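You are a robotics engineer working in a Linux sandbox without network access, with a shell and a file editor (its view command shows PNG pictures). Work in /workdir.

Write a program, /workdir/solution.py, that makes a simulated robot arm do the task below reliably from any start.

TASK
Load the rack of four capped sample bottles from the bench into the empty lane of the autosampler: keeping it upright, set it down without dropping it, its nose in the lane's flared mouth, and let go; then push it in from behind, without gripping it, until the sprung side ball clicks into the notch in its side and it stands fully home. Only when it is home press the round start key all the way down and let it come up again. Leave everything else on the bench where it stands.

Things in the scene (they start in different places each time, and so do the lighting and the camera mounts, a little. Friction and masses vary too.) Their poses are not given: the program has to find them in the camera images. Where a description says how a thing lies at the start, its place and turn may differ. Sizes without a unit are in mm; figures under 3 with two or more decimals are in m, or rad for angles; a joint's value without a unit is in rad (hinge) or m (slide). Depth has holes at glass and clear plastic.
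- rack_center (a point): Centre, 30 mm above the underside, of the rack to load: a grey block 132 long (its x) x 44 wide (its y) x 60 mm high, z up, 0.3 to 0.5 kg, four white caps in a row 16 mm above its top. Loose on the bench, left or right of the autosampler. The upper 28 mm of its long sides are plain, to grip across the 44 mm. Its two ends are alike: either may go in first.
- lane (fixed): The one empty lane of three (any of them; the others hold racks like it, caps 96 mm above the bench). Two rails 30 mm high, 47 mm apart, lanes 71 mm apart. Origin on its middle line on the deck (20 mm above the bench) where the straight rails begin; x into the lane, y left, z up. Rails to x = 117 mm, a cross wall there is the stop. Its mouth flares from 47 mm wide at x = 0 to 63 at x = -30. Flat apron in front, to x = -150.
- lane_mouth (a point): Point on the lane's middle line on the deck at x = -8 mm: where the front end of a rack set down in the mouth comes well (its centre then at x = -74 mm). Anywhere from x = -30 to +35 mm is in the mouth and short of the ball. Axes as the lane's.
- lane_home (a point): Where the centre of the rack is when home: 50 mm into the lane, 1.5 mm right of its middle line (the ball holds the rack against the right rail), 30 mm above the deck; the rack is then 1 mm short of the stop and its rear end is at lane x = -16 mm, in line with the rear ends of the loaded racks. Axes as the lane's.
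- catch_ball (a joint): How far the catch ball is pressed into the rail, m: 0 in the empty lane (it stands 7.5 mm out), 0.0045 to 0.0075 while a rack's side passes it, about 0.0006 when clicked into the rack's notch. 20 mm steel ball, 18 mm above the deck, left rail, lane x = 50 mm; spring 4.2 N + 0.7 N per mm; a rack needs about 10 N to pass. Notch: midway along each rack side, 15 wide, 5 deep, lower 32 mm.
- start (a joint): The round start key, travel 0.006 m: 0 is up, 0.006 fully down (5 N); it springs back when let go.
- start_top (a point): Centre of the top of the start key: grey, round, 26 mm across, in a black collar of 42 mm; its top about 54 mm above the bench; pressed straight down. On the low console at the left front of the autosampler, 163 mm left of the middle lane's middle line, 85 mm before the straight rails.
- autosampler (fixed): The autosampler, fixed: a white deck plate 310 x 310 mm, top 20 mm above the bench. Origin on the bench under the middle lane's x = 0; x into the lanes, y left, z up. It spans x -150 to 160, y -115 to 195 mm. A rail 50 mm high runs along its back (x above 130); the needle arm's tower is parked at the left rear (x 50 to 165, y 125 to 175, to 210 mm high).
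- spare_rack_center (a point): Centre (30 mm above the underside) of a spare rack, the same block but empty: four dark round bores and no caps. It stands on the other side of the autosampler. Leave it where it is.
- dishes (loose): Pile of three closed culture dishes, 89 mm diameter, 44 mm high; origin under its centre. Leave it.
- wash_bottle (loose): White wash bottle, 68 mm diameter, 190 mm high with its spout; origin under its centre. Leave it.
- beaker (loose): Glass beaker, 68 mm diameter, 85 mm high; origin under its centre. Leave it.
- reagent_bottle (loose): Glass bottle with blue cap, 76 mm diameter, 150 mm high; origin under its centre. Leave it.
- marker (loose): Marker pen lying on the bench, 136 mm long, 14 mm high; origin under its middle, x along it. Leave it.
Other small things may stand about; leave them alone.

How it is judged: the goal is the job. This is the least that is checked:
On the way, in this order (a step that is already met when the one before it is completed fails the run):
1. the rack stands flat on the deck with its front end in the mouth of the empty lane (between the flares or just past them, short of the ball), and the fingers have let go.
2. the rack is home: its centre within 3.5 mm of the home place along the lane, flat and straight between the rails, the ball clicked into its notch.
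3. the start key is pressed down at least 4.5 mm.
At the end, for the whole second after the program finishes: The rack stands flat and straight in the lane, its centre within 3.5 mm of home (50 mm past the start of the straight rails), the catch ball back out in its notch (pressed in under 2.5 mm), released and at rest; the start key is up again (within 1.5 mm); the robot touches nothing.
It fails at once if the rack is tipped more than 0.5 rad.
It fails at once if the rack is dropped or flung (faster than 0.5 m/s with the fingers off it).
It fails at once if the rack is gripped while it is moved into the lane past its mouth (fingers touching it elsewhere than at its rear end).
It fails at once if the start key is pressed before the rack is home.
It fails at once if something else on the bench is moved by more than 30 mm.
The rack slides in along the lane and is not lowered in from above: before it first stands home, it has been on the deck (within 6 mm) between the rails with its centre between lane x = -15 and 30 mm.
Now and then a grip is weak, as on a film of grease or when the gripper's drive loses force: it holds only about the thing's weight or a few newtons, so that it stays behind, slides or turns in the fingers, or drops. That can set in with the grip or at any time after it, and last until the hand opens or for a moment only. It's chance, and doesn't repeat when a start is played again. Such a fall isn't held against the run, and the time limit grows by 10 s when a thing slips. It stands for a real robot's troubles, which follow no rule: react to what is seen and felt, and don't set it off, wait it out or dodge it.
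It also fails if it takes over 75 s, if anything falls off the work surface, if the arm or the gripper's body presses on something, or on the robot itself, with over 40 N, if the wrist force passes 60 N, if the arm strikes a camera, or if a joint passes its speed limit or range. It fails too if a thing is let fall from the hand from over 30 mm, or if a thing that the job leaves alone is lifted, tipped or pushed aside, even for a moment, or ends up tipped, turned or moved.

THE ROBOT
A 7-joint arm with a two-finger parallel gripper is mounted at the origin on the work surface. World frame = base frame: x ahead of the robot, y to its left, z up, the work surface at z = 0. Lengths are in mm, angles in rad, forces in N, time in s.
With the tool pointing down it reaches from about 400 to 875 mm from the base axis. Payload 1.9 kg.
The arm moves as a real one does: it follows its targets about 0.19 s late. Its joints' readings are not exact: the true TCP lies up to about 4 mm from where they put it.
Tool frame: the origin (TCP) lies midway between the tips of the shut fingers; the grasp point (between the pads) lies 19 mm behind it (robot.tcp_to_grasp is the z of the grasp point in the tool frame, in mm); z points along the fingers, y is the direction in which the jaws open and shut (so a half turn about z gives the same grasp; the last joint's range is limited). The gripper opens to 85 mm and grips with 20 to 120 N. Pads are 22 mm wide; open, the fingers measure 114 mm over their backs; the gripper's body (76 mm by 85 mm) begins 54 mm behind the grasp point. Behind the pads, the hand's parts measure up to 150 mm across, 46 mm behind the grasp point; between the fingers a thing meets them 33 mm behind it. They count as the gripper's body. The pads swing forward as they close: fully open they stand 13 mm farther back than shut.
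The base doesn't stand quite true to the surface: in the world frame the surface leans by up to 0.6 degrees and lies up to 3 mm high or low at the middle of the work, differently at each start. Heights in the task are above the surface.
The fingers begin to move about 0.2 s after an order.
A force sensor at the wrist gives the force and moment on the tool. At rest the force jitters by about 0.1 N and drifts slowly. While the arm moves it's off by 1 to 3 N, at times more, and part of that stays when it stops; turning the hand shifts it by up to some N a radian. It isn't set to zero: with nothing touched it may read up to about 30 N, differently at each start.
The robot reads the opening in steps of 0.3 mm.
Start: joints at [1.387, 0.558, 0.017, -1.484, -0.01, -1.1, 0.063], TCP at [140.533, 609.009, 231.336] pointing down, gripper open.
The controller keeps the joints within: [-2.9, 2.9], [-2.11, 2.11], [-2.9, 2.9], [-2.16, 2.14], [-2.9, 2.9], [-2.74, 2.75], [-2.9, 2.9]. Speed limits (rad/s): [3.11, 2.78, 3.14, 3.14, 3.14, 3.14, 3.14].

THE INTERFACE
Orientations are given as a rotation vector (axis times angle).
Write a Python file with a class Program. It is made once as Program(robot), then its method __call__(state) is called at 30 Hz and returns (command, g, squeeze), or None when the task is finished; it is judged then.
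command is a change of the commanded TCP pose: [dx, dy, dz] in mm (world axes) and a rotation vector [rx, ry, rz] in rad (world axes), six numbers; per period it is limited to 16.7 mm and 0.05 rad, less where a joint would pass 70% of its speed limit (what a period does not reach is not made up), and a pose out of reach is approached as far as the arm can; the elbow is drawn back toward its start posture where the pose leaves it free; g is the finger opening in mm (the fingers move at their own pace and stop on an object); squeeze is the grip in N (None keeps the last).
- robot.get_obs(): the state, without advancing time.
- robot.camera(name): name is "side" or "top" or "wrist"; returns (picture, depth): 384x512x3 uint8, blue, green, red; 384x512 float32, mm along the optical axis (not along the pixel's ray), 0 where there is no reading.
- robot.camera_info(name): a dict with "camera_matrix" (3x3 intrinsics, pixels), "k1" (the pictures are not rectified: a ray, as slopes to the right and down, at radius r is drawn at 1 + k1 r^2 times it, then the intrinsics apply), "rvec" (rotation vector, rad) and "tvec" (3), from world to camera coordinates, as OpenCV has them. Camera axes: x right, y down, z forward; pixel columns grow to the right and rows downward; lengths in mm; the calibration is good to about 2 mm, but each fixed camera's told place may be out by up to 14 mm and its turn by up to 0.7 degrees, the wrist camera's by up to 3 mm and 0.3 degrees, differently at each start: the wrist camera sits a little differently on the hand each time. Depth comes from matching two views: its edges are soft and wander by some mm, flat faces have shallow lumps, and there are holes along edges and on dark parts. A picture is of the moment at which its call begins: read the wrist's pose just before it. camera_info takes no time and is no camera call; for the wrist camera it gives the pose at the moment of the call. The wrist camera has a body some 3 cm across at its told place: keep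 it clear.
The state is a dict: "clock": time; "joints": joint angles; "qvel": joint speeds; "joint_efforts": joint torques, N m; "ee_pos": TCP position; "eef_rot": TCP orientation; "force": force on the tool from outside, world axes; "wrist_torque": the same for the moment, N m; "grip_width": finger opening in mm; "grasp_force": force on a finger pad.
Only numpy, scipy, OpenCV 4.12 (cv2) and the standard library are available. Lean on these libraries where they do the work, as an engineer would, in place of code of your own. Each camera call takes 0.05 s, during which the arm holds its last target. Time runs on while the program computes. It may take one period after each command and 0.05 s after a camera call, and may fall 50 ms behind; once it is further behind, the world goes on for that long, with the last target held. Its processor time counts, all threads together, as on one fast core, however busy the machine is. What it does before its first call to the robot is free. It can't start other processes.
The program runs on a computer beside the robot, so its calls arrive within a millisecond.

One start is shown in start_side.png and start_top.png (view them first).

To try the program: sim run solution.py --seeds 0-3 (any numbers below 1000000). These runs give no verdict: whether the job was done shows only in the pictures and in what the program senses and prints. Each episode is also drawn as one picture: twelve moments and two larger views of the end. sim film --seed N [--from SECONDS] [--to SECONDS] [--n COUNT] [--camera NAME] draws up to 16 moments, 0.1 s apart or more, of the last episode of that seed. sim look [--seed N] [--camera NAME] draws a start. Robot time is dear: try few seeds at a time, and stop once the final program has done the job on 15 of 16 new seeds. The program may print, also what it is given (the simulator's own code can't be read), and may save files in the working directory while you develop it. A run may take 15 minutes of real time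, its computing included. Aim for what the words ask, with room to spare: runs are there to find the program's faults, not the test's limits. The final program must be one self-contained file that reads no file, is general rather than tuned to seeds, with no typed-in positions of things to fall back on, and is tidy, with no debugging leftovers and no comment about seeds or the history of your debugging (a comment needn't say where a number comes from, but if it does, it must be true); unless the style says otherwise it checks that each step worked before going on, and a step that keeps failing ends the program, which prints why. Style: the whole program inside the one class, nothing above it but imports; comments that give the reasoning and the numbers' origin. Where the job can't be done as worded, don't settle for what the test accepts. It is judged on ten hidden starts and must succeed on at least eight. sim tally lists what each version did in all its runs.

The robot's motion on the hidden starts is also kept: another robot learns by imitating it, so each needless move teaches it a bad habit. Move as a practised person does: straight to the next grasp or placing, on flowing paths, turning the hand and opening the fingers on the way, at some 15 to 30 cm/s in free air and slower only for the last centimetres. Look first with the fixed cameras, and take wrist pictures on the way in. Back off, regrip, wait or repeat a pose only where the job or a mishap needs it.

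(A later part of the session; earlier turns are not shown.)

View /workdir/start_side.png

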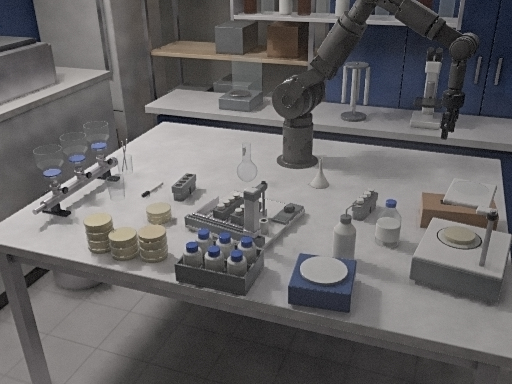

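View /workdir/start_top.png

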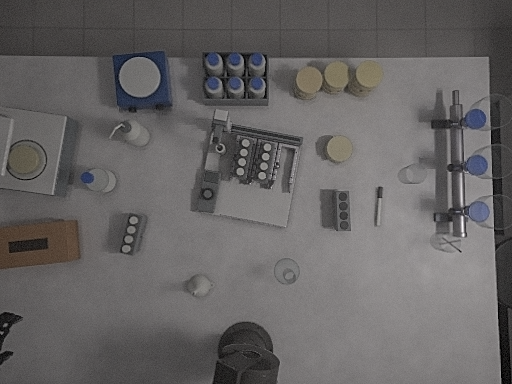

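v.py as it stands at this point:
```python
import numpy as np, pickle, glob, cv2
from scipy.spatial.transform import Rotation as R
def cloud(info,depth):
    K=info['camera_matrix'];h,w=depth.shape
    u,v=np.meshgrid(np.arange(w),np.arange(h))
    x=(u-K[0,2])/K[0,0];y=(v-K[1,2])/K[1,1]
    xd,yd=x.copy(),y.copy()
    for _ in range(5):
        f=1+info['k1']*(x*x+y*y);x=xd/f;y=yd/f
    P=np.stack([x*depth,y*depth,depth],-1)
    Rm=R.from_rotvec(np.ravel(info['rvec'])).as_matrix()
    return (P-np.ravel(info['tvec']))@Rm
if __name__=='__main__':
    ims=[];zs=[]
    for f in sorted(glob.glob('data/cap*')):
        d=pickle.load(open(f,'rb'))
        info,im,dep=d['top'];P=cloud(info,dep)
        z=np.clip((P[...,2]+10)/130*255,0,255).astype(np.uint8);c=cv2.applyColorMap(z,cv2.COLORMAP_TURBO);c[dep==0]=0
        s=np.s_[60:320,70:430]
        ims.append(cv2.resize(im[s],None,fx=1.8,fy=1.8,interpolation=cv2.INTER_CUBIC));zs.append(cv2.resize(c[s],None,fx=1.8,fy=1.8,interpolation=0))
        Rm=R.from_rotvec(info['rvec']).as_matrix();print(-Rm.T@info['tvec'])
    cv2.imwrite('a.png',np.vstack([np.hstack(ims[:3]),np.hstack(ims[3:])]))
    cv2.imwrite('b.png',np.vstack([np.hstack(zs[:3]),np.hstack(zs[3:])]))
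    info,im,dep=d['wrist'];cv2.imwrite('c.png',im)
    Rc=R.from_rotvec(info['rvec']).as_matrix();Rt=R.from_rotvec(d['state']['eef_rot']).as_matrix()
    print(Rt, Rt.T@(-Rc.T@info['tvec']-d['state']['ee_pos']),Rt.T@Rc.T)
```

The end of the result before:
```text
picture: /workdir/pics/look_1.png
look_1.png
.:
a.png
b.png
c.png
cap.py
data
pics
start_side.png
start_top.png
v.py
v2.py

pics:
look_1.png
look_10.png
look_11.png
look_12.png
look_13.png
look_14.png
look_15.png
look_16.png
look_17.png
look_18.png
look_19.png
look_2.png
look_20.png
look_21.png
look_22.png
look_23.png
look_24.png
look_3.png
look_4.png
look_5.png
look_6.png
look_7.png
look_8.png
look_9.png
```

```bash
cd /workdir; python3 -c "
import cv2,numpy as np
L=[cv2.imread(f'pics/look_{i}.png') for i in range(1,25)];print(L[0].shape)
L=[cv2.resize(l,(512,384),interpolation=cv2.INTER_AREA) for l in L]
L=[cv2.resize(l[85:310,60:430],None,fx=1.3,fy=1.3) for l in L]
for i,l in enumerate(L): cv2.putText(l,str(i+6),(5,280),0,0.8,(0,255,255),2)
cv2.imwrite('a.png',cv2.convertScaleAbs(np.vstack([np.hstack(L[i:i+4]) for i in range(0,24,4)]),alpha=1.4))"
```

View /workdir/a.png

```text
(384, 512, 3)
```

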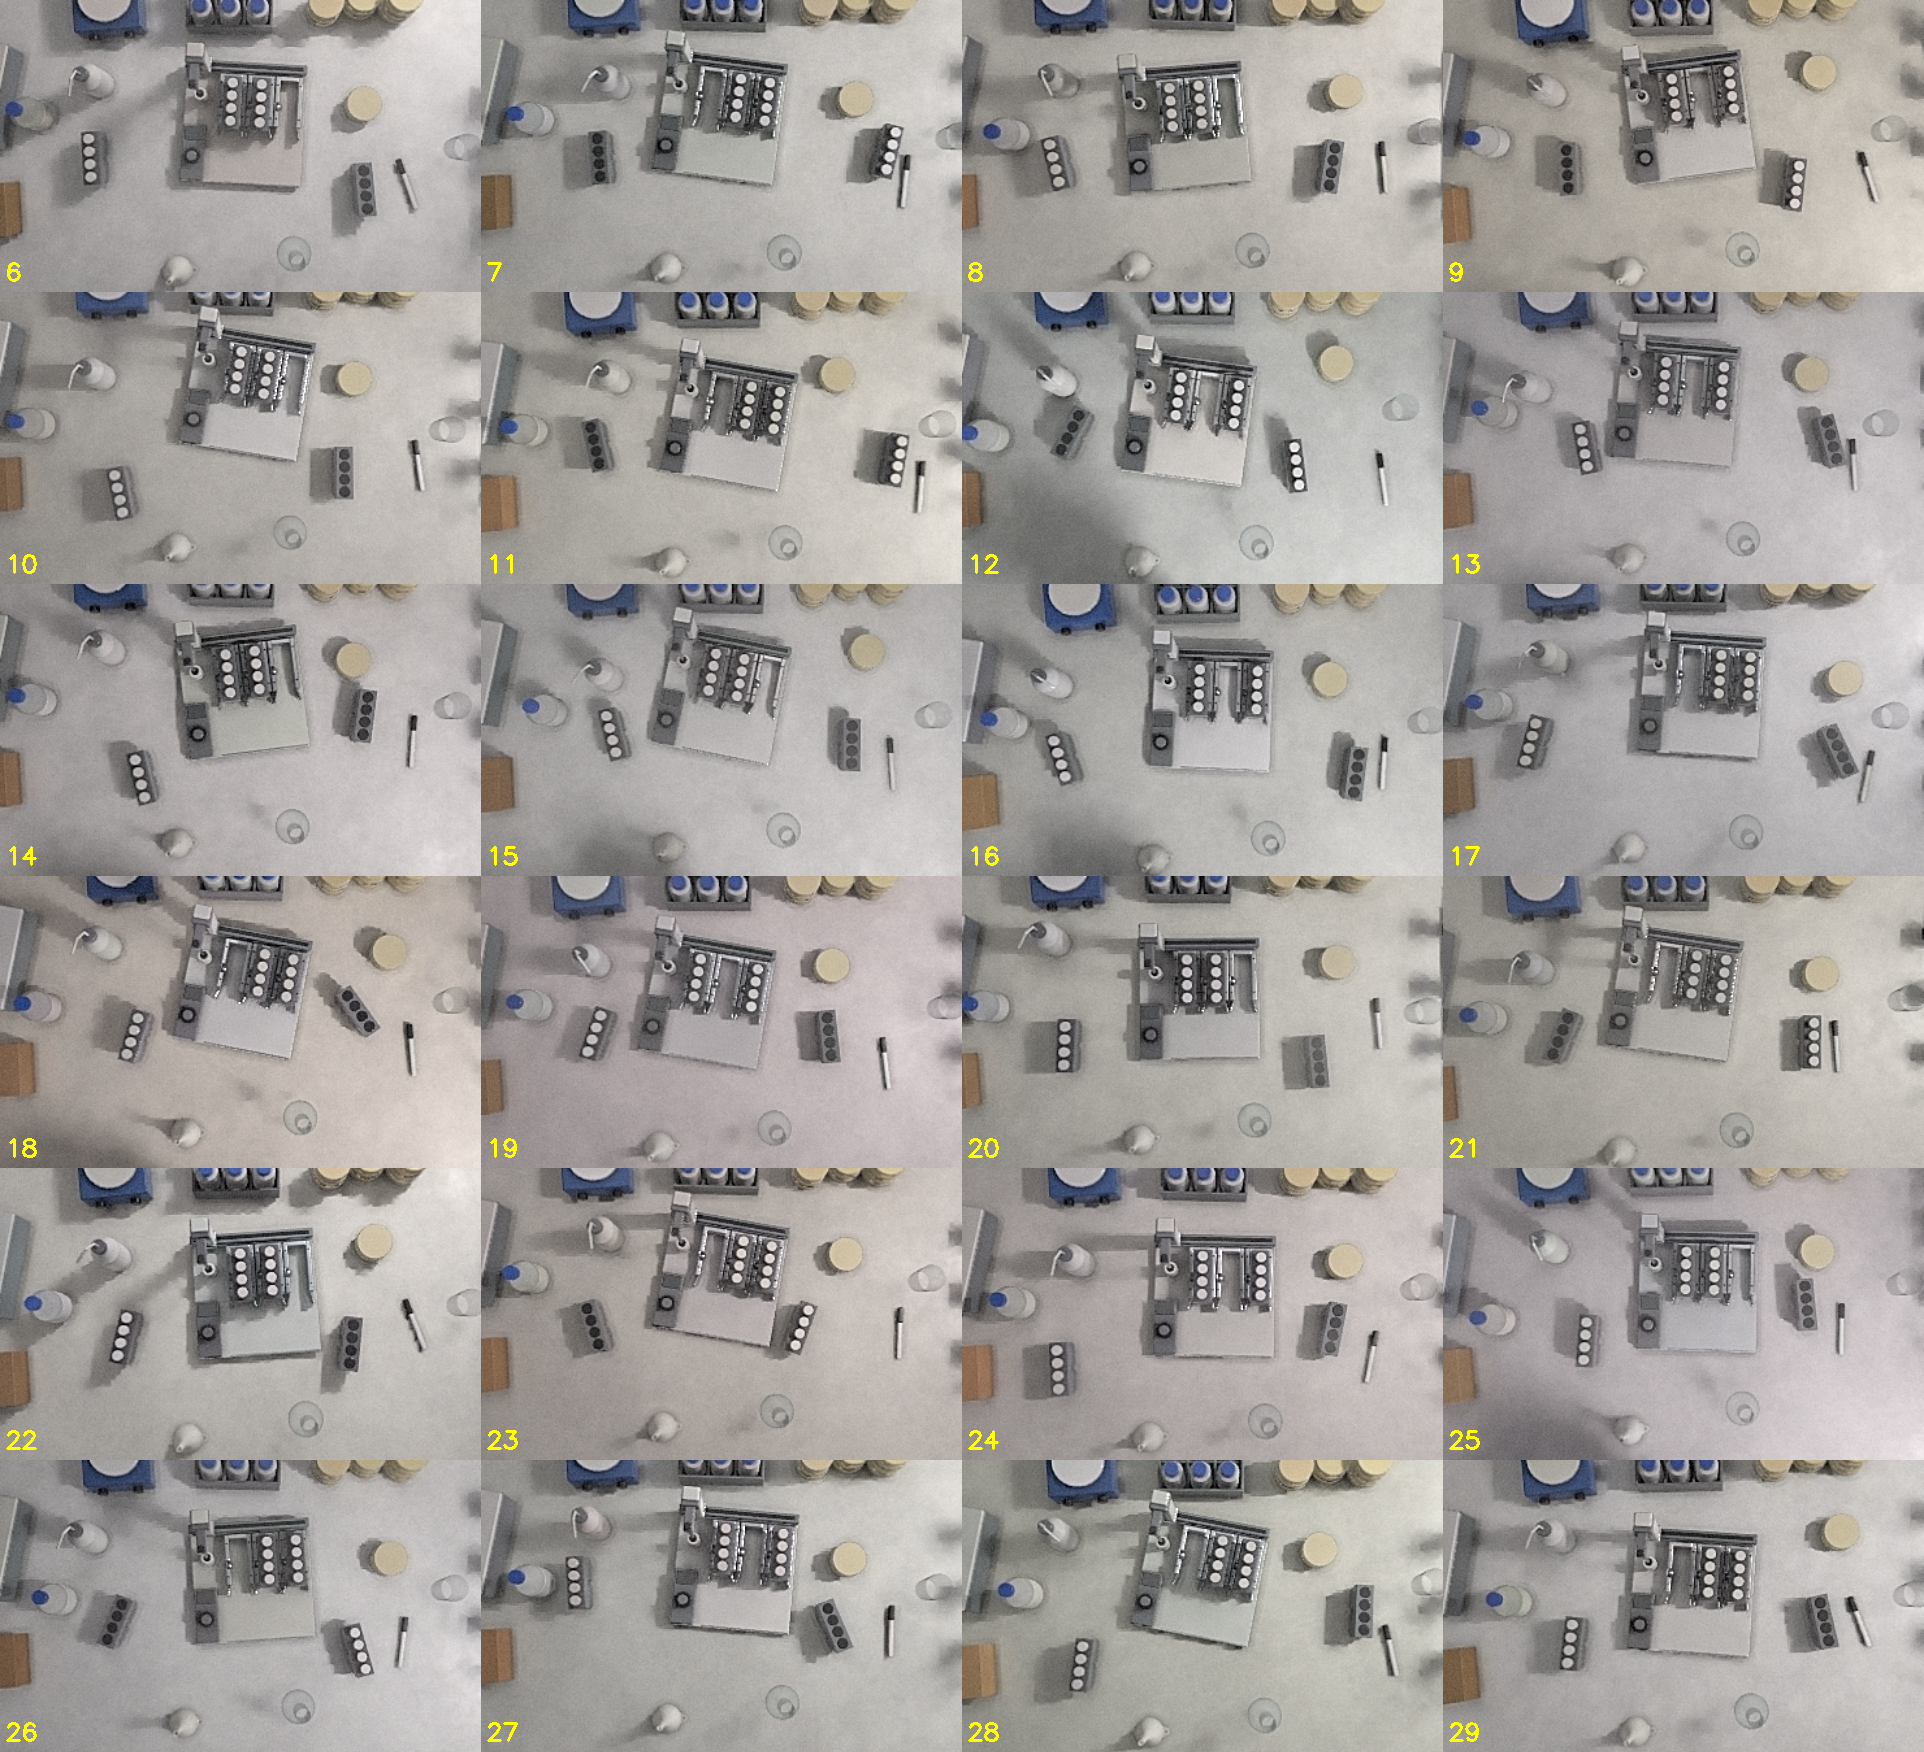

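```bash
cd /workdir; cat > explore.py <<'E'
import numpy as np, cv2, pickle, time, itertools
from scipy.spatial.transform import Rotation
from types import SimpleNamespace as NS
class Program:
    def __init__(s, robot):
        s.robot=robot; s.job=s.run(); s.moves=[]; s.t=0; s.log=[]; s.pics=[]; s.g=85
    def rot(s,p): return Rotation.from_euler('xyz',[np.pi,-p[4],p[3]])
    def __call__(s,st):
        s.st=st
        if not hasattr(s,'goal'):
            M=Rotation.from_rotvec(st['eef_rot']).as_matrix()
            s.goal=np.r_[st['ee_pos'],np.arctan2(M[1,0],M[0,0]),0]; s.cmd=s.goal.copy(); s.clock=st['clock']
        s.t+=min(st['clock']-s.clock,0.09); s.clock=st['clock']
        try: next(s.job)
        except StopIteration:
            pickle.dump((s.log,s.pics,s.top),open(f'/workdir/data/ex_{s.rack[0]:.0f}.pkl','wb')); return None
        want=s.goal.copy()
        for d,t0,T in s.moves:
            u=np.clip((s.t-t0)/T,0,1); want-=d*(1-u*u*(3-2*u))
        d=want-s.cmd; d/=max(1,np.linalg.norm(d[:3])/15,np.linalg.norm(d[3:])/0.045)
        new=s.cmd+d; r=(s.rot(new)*s.rot(s.cmd).inv()).as_rotvec(); s.cmd=new
        s.log.append((dict(st),new))
        return np.r_[d[:3],r],s.g,40
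    def go(s,p,T,pics=0):
        p=np.array(p,float); s.moves.append((p-s.goal,s.t,T)); s.goal=p; e=s.t+T; n=s.t
        while s.t<e:
            if pics and s.t>=n: s.snap(); n=s.t+pics
            yield
    def snap(s):
        st=s.robot.get_obs(); i=s.robot.camera_info('wrist'); s.pics.append((st,i)+tuple(s.robot.camera('wrist')))
    def run(s):
        info=s.robot.camera_info('top'); im,dep=s.robot.camera('top'); s.top=(info,im,dep)
        import sys; sys.path.insert(0,'/workdir')
        K=info['camera_matrix'];h,w=dep.shape
        u,v=np.meshgrid(np.arange(w),np.arange(h))
        x=(u-K[0,2])/K[0,0];y=(v-K[1,2])/K[1,1];f=1+info['k1']*(x*x+y*y);x/=f;y/=f
        P=(np.stack([x*dep,y*dep,dep],-1)-info['tvec'])@Rotation.from_rotvec(info['rvec']).as_matrix()
        q=P[::4,::4][dep[::4,::4]>0]; q=q[(np.hypot(q[:,0],q[:,1])<900)&(q[:,0]>150)&(abs(q[:,2])<40)]
        A=np.c_[q[:,:2],np.ones(len(q))];c=np.array([0,0,np.median(q[:,2])])
        for t in (15,8,5,4,4):
            m=abs(A@c-q[:,2])<t;c=np.linalg.lstsq(A[m],q[m,2],rcond=None)[0]
        H=P[...,2]-P[...,:2]@c[:2]-c[2]
        g=np.log(cv2.cvtColor(im,cv2.COLOR_BGR2GRAY).astype(np.float32)+10)
        D=cv2.GaussianBlur(g,(0,0),2.2)-cv2.GaussianBlur(g,(0,0),4)
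        pk=(D==cv2.dilate(D,np.ones((5,5))))&(D>0.15); C=[]
        for v,u in zip(*np.nonzero(pk)):
            w=np.s_[v-1:v+2,u-1:u+2];ok=dep[w]>0
            if ok.sum()>2 and 68<np.median(H[w][ok])<102: C.append(np.r_[np.median(P[w][ok],0)[:2],np.median(H[w][ok])])
        C=np.array(C); rows=[]
        for a,b in itertools.combinations(C,2):
            if abs(np.linalg.norm(a-b)-93)<7 and all(np.linalg.norm(C-(a+(b-a)*k/3),axis=1).min()<6 for k in (1,2)):
                d=(a-b)*np.sign(a[0]-b[0]); rows.append(np.r_[(a+b)/2,np.arctan2(d[1],d[0])])
        print(np.round(rows,2))
        s.rack=r=[r for r in rows if r[2]<86][0]; L=np.mean([r for r in rows if r[2]>86],0)
        yield
        s.g=64
        yield from s.go([r[0]-30,r[1],220,r[3],0],np.hypot(*(r[:2]-s.goal[:2]))/200+.3,0.5)
        yield from s.go([r[0]-30,r[1],130,r[3],0],.8,0.25)
        yield from s.go(s.goal,.6); s.snap()
        yield from s.go([r[0]-30,r[1],170,r[3],0],.5)
        e=np.array([np.cos(L[3]),np.sin(L[3])])
        p=L[:2]-124*e
        yield from s.go([p[0],p[1],130,L[3],0],2,.3)
        yield from s.go([p[0],p[1],75,L[3],0],.6,.3)
        yield from s.go(s.goal,.6); s.snap()
        s.g=0
        p=L[:2]-200*e
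        yield from s.go([p[0],p[1],60,L[3],0.2],1.2,.4)
        yield from s.go(s.goal,.6); s.snap(); print(s.goal,s.st['ee_pos'],s.st['joints'])
        yield from s.go([400,0,60,L[3],0.2],.8)
        yield from s.go(s.goal,.6); s.snap(); print(s.goal,s.st['ee_pos'],s.st['joints'],s.st['eef_rot'])
E
sim run explore.py --seeds 27; sim run explore.py --seeds 3; ls data
```

```text
seed 27: ran (12.58 s)
  peaks (forces smoothed over 0.04 s; joint_speed as a share of its limit): {'wrist_N': 1.27, 'joint_speed': 0.36}
  printed:
    [[ 6.5179e+02  1.2970e+01  9.5770e+01 -8.0000e-02]
     [ 6.4250e+02 -1.2747e+02  9.5550e+01 -8.0000e-02]
     [ 5.5833e+02  3.8001e+02  7.5480e+01  8.0000e-02]]
    [ 4.47766026e+02 -4.15171429e+01  6.00000000e+01 -7.87540713e-02
      2.00000000e-01] [449.23658808 -41.19487867  61.283851  ] [ 0.18690244  0.57981737 -0.27986125 -2.15216577  0.56584899 -0.27142079
     -0.49100977]
    [ 4.00000000e+02  0.00000000e+00  6.00000000e+01 -7.87540713e-02
      2.00000000e-01] [ 4.02774049e+02 -1.46703434e-01  6.16349566e+01] [ 0.57431473  0.73680627 -0.74733257 -2.15291525  1.21652232 -0.48742126
     -1.02321585] [ 3.11670926 -0.12398378  0.30842361]
seed 27 drawn, picture: /workdir/pics/film_7_27.png
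1 run
seed 3: stopped at 9.62 s: the force at the wrist passed 60 N (9.62 s)
  peaks (forces smoothed over 0.04 s; joint_speed as a share of its limit): {'wrist_N': 60.54, 'joint_speed': 0.35}
  printed:
    [[ 9.2631e+02 -1.4920e+01  8.6550e+01  1.5400e+00]
     [ 8.5085e+02 -1.3410e+01  8.8870e+01  1.5200e+00]
     [ 6.0629e+02 -6.3430e+01  9.4940e+01  2.0000e-02]
     [ 6.0791e+02 -1.3265e+02  9.5010e+01  2.0000e-02]
     [ 4.1410e+02 -2.6503e+02  7.4900e+01 -3.5000e-01]]
seed 3 drawn, picture: /workdir/pics/film_8_3.png
1 run
cap_1799216469.765.pkl
cap_1799216469.769.pkl
cap_1799216469.777.pkl
cap_1799216469.784.pkl
cap_1799216475.158.pkl
cap_1799216475.168.pkl
ex_558.pkl
```

```bash
cd /workdir; cat > v3.py <<'E'
from v import *
import sys
log,pics,top=pickle.load(open(sys.argv[1],'rb'))[:3]
L=[];Z=[]
for st,info,im,dep in pics:
    im=im.copy();cv2.putText(im,f"{len(L)} {st['clock']:.1f} {st['ee_pos'].round()}",(5,20),0,.6,(0,255,255),2);L.append(im)
    P=cloud(info,dep);z=np.clip((P[...,2]+10)/130*255,0,255).astype(np.uint8);c=cv2.applyColorMap(z,cv2.COLORMAP_TURBO);c[dep==0]=0;Z.append(c)
while len(L)%5:L.append(L[0]*0);Z.append(L[0]*0)
for n,A in (('a',L),('b',Z)): cv2.imwrite(n+'.png',cv2.resize(np.vstack([np.hstack(A[i:i+5]) for i in range(0,len(A),5)]),None,fx=.78,fy=.78,interpolation=cv2.INTER_AREA))
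E
python3 v3.py data/ex_558.pkl
```

View /workdir/a.png

View /workdir/b.png

View /workdir/pics/film_7_27.png

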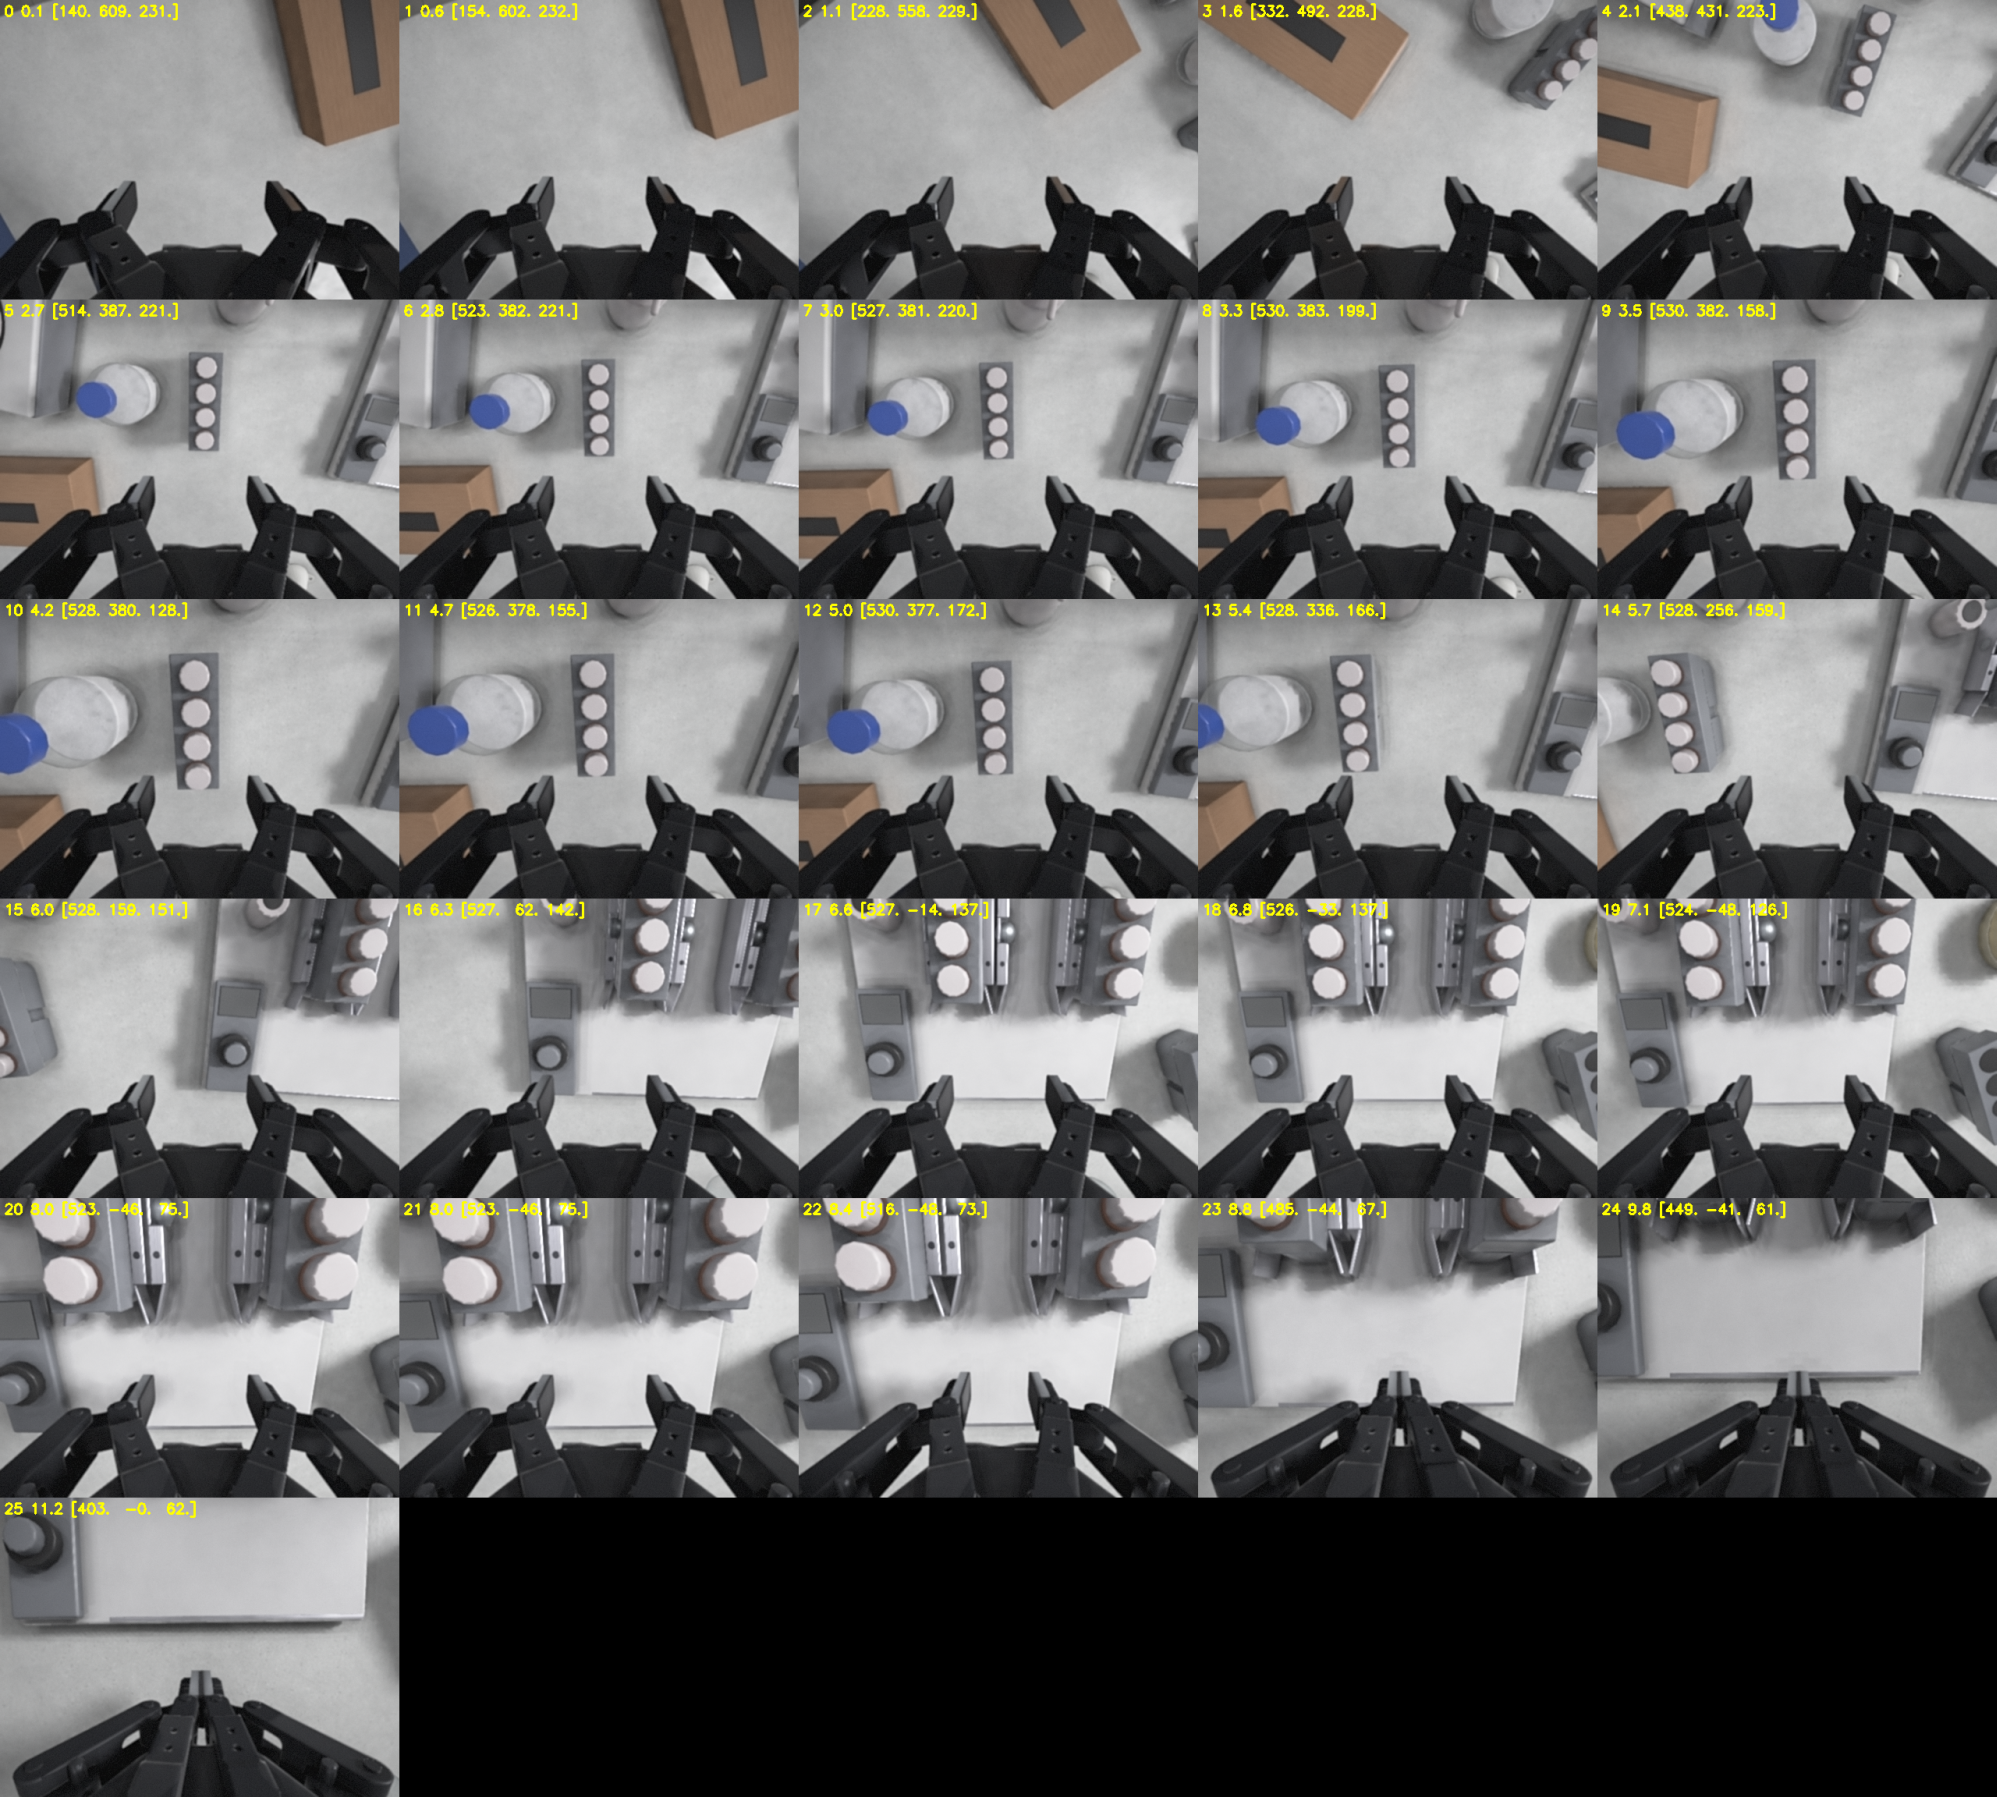

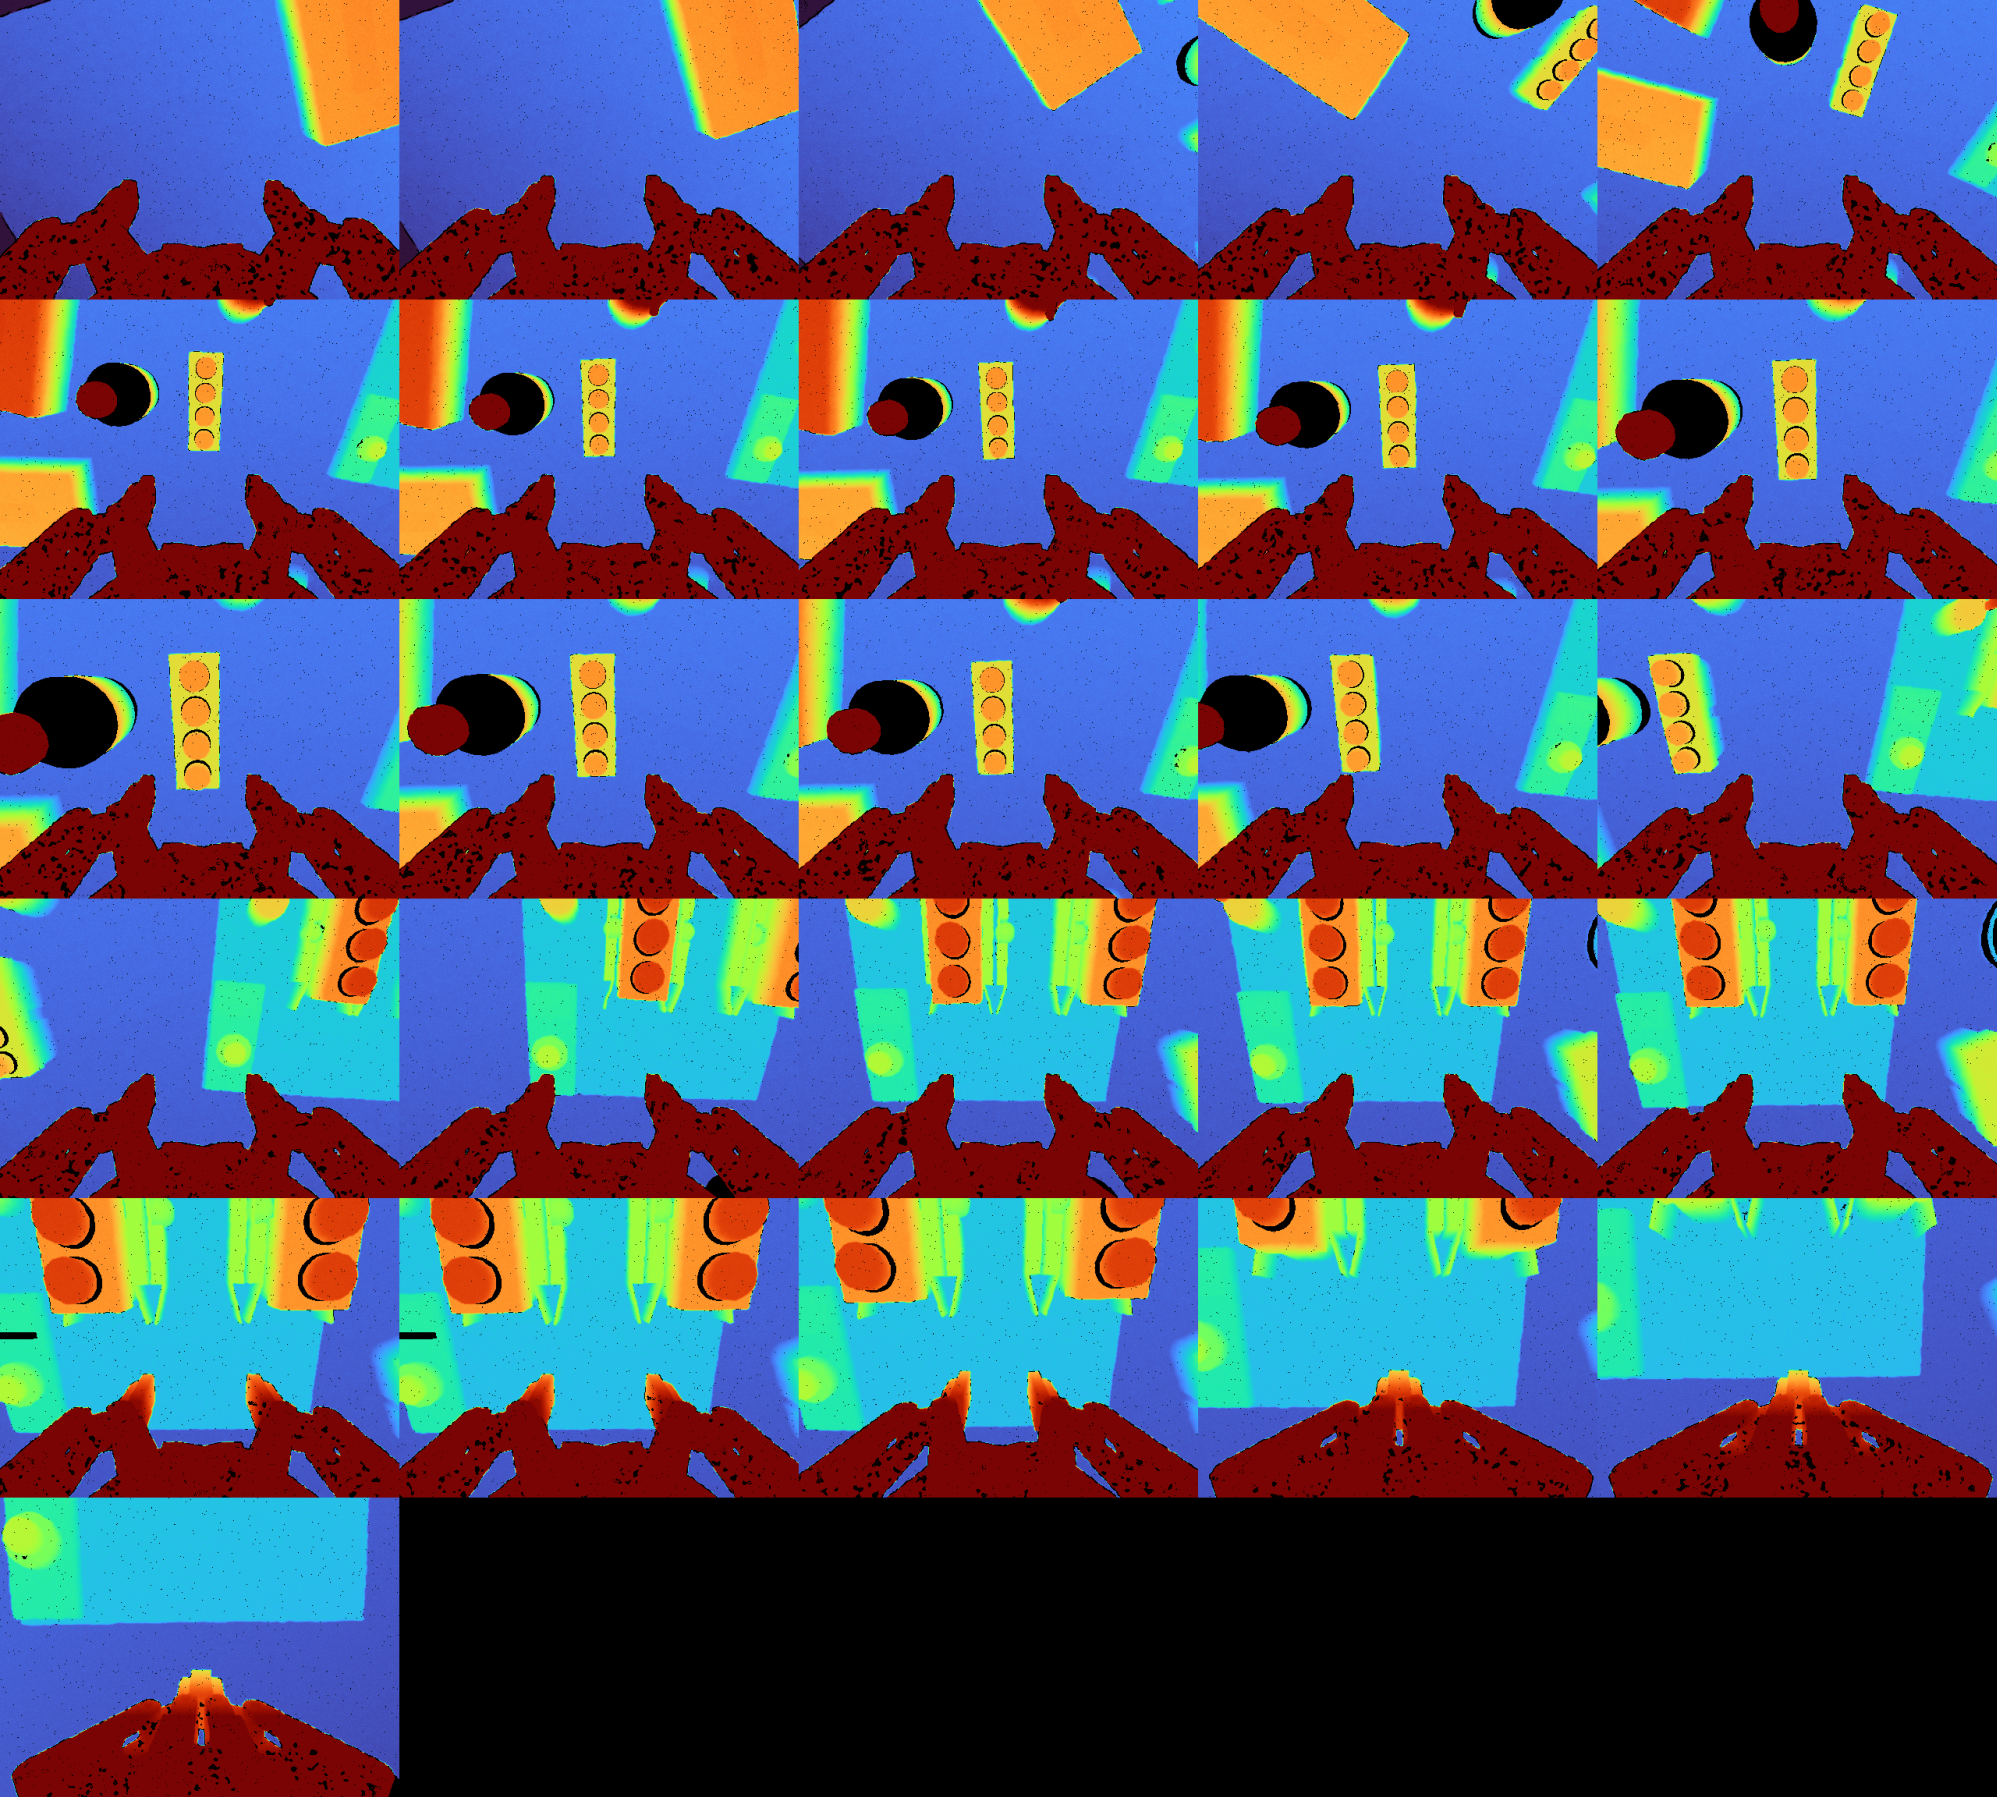

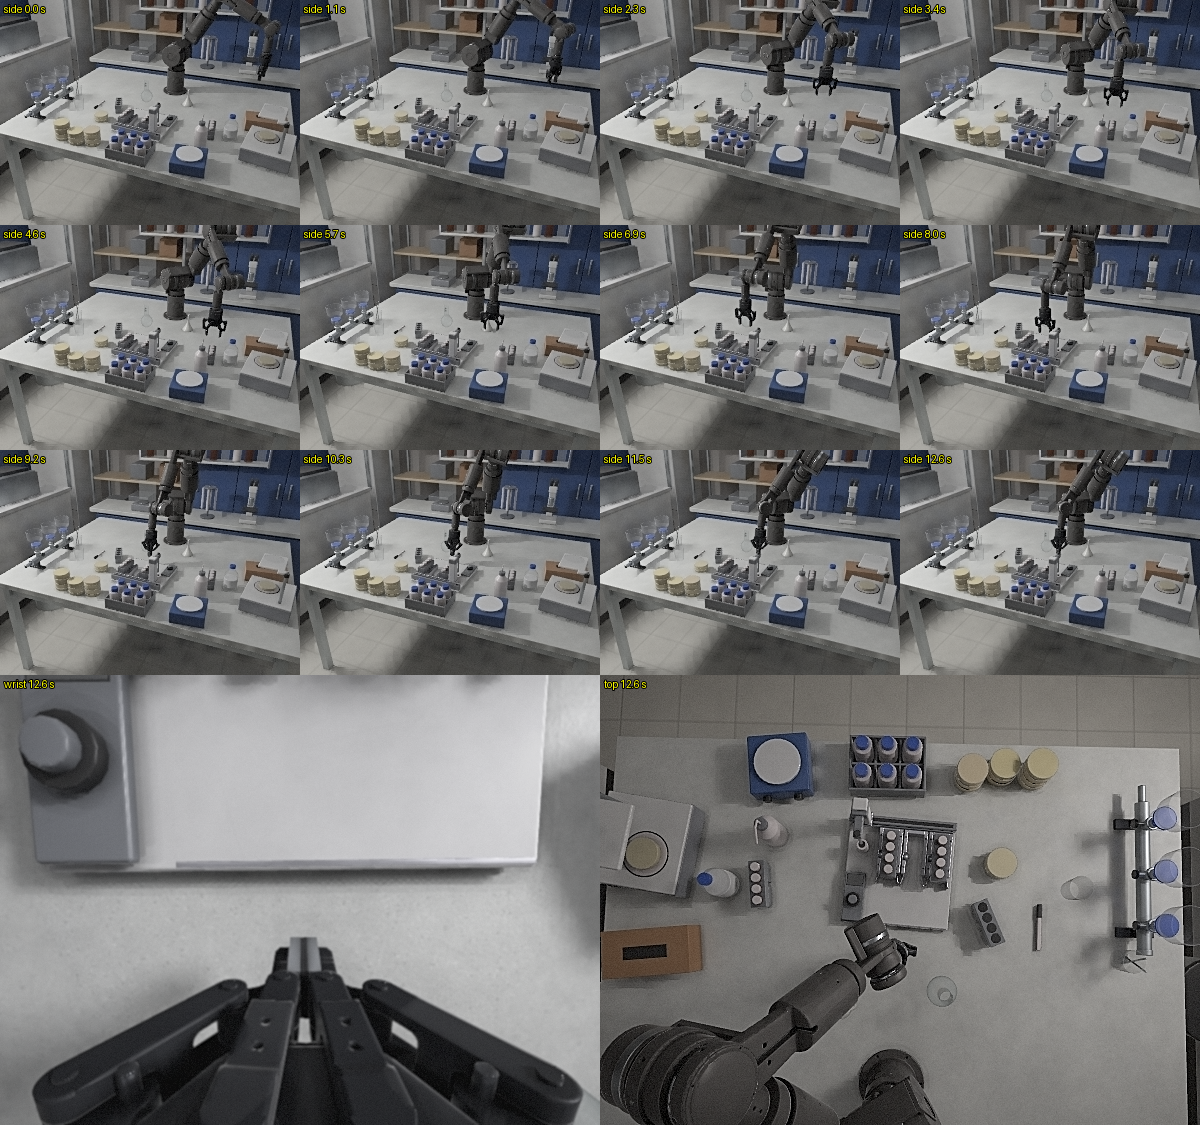

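```bash
cd /workdir; cat > v4.py <<'E'
from v import *
np.set_printoptions(precision=2,suppress=True,linewidth=170)
log,pics,top=pickle.load(open('data/ex_558.pkl','rb'))
for i in range(0,len(log),6):
    st,c=log[i];M=R.from_rotvec(st['eef_rot']).as_matrix()
    print(f"{st['clock']:.2f}",c[:3],st['ee_pos']-c[:3],f"{np.arctan2(M[1,0],M[0,0])-c[3]:.3f}",st['force'],st['joints'][[2,3]],round(st['grip_width'],1))
for k in (0,10,25):
    st,info,im,dep=pics[k];P=cloud(info,dep)[dep>0];T=(P-st['ee_pos'])@R.from_rotvec(st['eef_rot']).as_matrix();T=T[T[:,2]<5]
    print('open',st['grip_width'])
    for z in range(0,-110,-8):
        q=T[(T[:,2]<z+4)&(T[:,2]>z-4)]
        if len(q)>10: print(z,len(q),np.percentile(q[:,0],[50,98]),np.percentile(q[:,1],[1,99]))
E
python3 v4.py
```

```text
0.00 [140.4  608.69 230.41] [0. 0. 0.] 0.000 [-1.3  -0.8   1.44] [ 0.02 -1.48] 85.2
0.30 [147.59 604.45 230.22] [-7.16  4.34  1.12] 0.023 [-1.42 -0.8   1.52] [ 0.02 -1.48] 84.9
0.50 [165.59 593.84 229.73] [-20.34  13.64   2.98] 0.068 [-2.51 -0.67  1.29] [ 0.01 -1.49] 64.4
0.75 [200.4  573.32 228.8 ] [-31.15  19.36   2.43] 0.105 [-0.7  -0.1   2.17] [-0.01 -1.5 ] 64.1
0.95 [235.75 552.48 227.85] [-37.12  22.68   2.14] 0.123 [-0.65  0.03  2.88] [-0.04 -1.52] 64.1
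1.20 [281.72 525.38 226.62] [-37.8   23.12   2.16] 0.126 [-1.51 -1.39  0.97] [-0.08 -1.54] 64.1
1.40 [329.09 497.45 225.35] [-49.03  30.02   3.7 ] 0.159 [-3.7  -1.53  0.96] [-0.11 -1.54] 64.1
1.60 [372.27 472.   224.19] [-47.13  25.5    4.55] 0.150 [-1.02  0.4   0.74] [-0.14 -1.54] 64.1
1.85 [423.62 441.73 222.81] [-49.9   27.28   2.79] 0.157 [-1.74  0.61  1.91] [-0.17 -1.52] 64.1
2.05 [460.27 420.13 221.83] [-41.51  22.4    2.11] 0.131 [-0.54  0.46  1.76] [-0.19 -1.49] 64.1
2.30 [497.35 398.27 220.83] [-34.59  18.12   1.89] 0.109 [-1.46 -2.15  1.74] [-0.2  -1.45] 64.1
2.50 [517.69 386.28 220.29] [-23.76  13.98   1.74] 0.077 [ 0.06 -1.72  0.61] [-0.2  -1.41] 64.1
2.75 [528.29 380.03 220.  ] [-7.28  2.47  1.48] 0.022 [-0.26 -2.18  2.18] [-0.2  -1.37] 64.1
3.00 [528.33 380.01 203.77] [-1.41  1.25 16.68] -0.000 [-1.28 -1.46  1.66] [-0.19 -1.36] 64.1
3.25 [528.33 380.01 163.85] [ 2.44  3.29 40.33] 0.000 [-1.38 -1.45  1.69] [-0.17 -1.38] 64.1
3.50 [528.33 380.01 132.72] [ 1.22  1.83 30.77] -0.000 [-0.79 -1.51  1.84] [-0.15 -1.43] 64.1
3.75 [528.33 380.01 130.  ] [0.03 0.53 4.38] -0.000 [-1.86 -1.32  1.25] [-0.14 -1.45] 64.1
3.95 [528.33 380.01 130.  ] [0.17 0.37 0.78] -0.000 [-1.83 -0.78  1.43] [-0.13 -1.46] 64.1
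4.15 [528.33 380.01 130.  ] [-0.24 -0.   -1.24] -0.000 [-1.69 -0.83  1.59] [-0.12 -1.46] 64.1
4.40 [528.33 380.01 142.19] [ -0.01   0.19 -12.17] -0.000 [-1.45 -0.61  1.5 ] [-0.11 -1.47] 64.1
4.60 [528.33 380.01 164.48] [ -2.27  -1.76 -24.37] -0.000 [-0.99 -0.39  1.09] [-0.1  -1.47] 64.1
4.85 [528.28 375.81 169.61] [-0.51  3.93 -3.16] 0.001 [-2.16 -0.37  2.6 ] [-0.09 -1.45] 64.1
5.05 [528.01 351.24 167.31] [ 2.32 26.26  4.51] 0.007 [-0.56  0.35  2.58] [-0.08 -1.45] 64.1
5.30 [527.39 296.49 162.19] [ 0.93 52.68  5.69] 0.024 [-0.95  0.22  1.34] [-0.08 -1.5 ] 64.1
5.55 [526.58 224.37 155.44] [ 2.45 70.39  8.62] 0.036 [-2.2  -1.21  1.56] [-0.09 -1.59] 64.1
5.80 [525.77 152.4  148.7 ] [ 2.74 65.5   8.08] 0.033 [-3.15 -3.12  1.77] [-0.11 -1.69] 64.1
6.00 [524.99  82.77 142.19] [ 3.1  76.58  8.64] 0.042 [-1.22  0.23  2.11] [-0.12 -1.75] 64.1
6.25 [524.24  15.33 135.88] [ 3.23 67.83  8.18] 0.038 [-1.03 -1.02  1.55] [-0.13 -1.8 ] 64.1
6.50 [523.71 -31.4  131.51] [ 2.7  45.94  6.74] 0.027 [-2.73 -0.45  0.78] [-0.14 -1.82] 64.1
6.75 [523.53 -47.5  130.  ] [ 2.82 14.4   6.91] 0.012 [-1.73 -3.4   1.74] [-0.14 -1.83] 64.1
7.00 [523.53 -47.5  109.31] [ 1.1   0.76 21.29] 0.001 [-2.16 -0.52  2.35] [-0.14 -1.83] 64.1
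7.25 [523.53 -47.5   79.07] [ 0.05 -0.75 28.4 ] -0.001 [-2.06 -1.44  2.64] [-0.13 -1.85] 64.1
7.45 [523.53 -47.5   75.  ] [-0.72  0.14  7.14] 0.000 [-2.23 -0.52  1.05] [-0.12 -1.86] 64.1
7.65 [523.53 -47.5   75.  ] [-0.33  0.26  0.91] -0.000 [-1.27 -0.77  1.39] [-0.11 -1.87] 64.1
7.85 [523.53 -47.5   75.  ] [-0.15  0.87  0.36] -0.001 [-1.51 -1.    1.67] [-0.11 -1.87] 64.1
8.15 [519.99 -47.22  74.3 ] [3.18 1.05 0.54] -0.004 [-1.09 -0.95  1.79] [-0.11 -1.87] 64.1
8.35 [507.43 -46.23  71.81] [11.98 -1.02  1.52] -0.003 [-0.82 -1.28  1.41] [-0.11 -1.89] 50.8
8.60 [485.01 -44.46  67.37] [21.66 -3.16  4.48] 0.004 [-0.44 -0.74  1.21] [-0.11 -1.96] 13.3
8.80 [466.85 -43.02  63.78] [20.88 -1.35  3.96] 0.006 [-0.66 -0.77  1.56] [-0.11 -2.05] 0.0
9.05 [450.75 -41.75  60.59] [16.57  0.42  3.68] 0.009 [-1.34 -0.55  0.5 ] [-0.15 -2.13] 0.0
9.25 [447.77 -41.52  60.  ] [7.53 0.38 4.52] 0.006 [-1.46 -0.84  1.03] [-0.23 -2.15] 0.0
9.45 [447.77 -41.52  60.  ] [3.36 0.6  3.24] 0.004 [-1.44 -0.79  2.09] [-0.27 -2.15] 0.0
9.65 [447.77 -41.52  60.  ] [2.06 0.2  2.02] 0.001 [-1.33 -0.81  1.55] [-0.28 -2.15] 0.0
9.90 [446.32 -40.26  60.  ] [ 2.8  -0.88  1.16] 0.001 [-1.5  -0.99  1.55] [-0.28 -2.15] 0.0
10.10 [434.04 -29.59  60.  ] [ 14.06 -10.15   1.34] 0.001 [-1.17 -1.02  1.23] [-0.29 -2.15] 0.0
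10.30 [416.53 -14.37  60.  ] [ 20.83 -16.3    1.48] 0.000 [-1.24 -0.78  1.37] [-0.38 -2.15] 0.0
10.50 [402.75  -2.39  60.  ] [ 17.37 -13.94   1.18] -0.000 [-1.51 -0.71  0.49] [-0.53 -2.15] 0.0
10.70 [400.   0.  60.] [ 6.6  -5.44  0.8 ] 0.000 [-1.33 -1.26  1.2 ] [-0.69 -2.15] 0.0
10.90 [400.   0.  60.] [ 3.3  -1.1   0.74] 0.003 [-1.31 -1.02  1.79] [-0.74 -2.15] 0.0
11.10 [400.   0.  60.] [ 2.83 -0.13  1.47] -0.000 [-1.63 -0.81  1.79] [-0.75 -2.15] 0.0
open 85.24999999999999
0 49 [-5.93  3.21] [-101.     90.86]
-8 66 [-3.35  7.78] [-59.62  73.56]
-16 384 [ 3.51 11.35] [-58.33  94.73]
-24 777 [ 6.56 11.57] [-57.84  85.85]
-32 904 [ 6.49 11.49] [-55.51  71.72]
-40 954 [ 7.14 11.54] [-68.39  74.04]
-48 962 [ 8.74 11.67] [-77.84  83.44]
-56 1241 [11.61 13.92] [-75.02  83.68]
-64 5755 [ 6.13 13.58] [-70.51  74.16]
-72 5306 [ 9.84 17.39] [-70.4   73.47]
-80 8565 [11.37 17.65] [-68.27  70.58]
-88 7956 [11.69 18.27] [-65.    65.84]
-96 5998 [18.45 20.39] [-58.63  60.51]
-104 1393 [19.57 20.78] [-19.77  22.89]
open 64.108
0 97 [-2.04 17.09] [-138.21   75.19]
-8 234 [ 3.46 52.36] [-120.59   98.3 ]
-16 1108 [11.62 53.34] [-108.91   49.43]
-24 1674 [28.82 53.36] [-111.28   51.21]
-32 3174 [32.32 51.41] [-112.17   45.81]
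-40 940 [ 8.04 11.44] [-72.24  69.55]
-48 905 [11.37 13.81] [-68.32  76.69]
-56 4010 [ 7.23 13.61] [-61.92  65.42]
-64 4341 [ 2.88 15.08] [-62.1   65.25]
-72 4602 [11.66 17.61] [-62.88  66.18]
-80 8156 [11.34 17.7 ] [-63.    66.24]
-88 8079 [11.57 18.52] [-63.16  65.39]
-96 6731 [17.4  20.35] [-58.02  59.72]
-104 1268 [19.58 20.66] [-18.18  21.23]
open 0.0
0 68 [ 3.85 10.79] [-165.72  169.14]
-8 259 [10.87 11.78] [-104.75   52.15]
-16 413 [ 7.84 11.6 ] [-21.75  97.75]
-24 442 [ 7.83 11.65] [-54.93  27.86]
-32 442 [10.92 11.8 ] [-45.68  49.51]
-40 792 [ 8.56 13.73] [-42.14  44.66]
-48 2065 [11.83 13.87] [-42.3   40.44]
-56 3961 [ 9.48 12.88] [-38.18  41.19]
-64 3135 [11.77 17.33] [-45.94  49.62]
-72 6369 [11.33 17.51] [-50.83  53.34]
-80 7072 [11.78 17.55] [-55.58  58.59]
-88 11763 [11.01 18.31] [-58.07  61.1 ]
-96 6625 [18.59 20.38] [-55.08  58.89]
-104 1284 [19.58 20.65] [-17.33  20.41]
```

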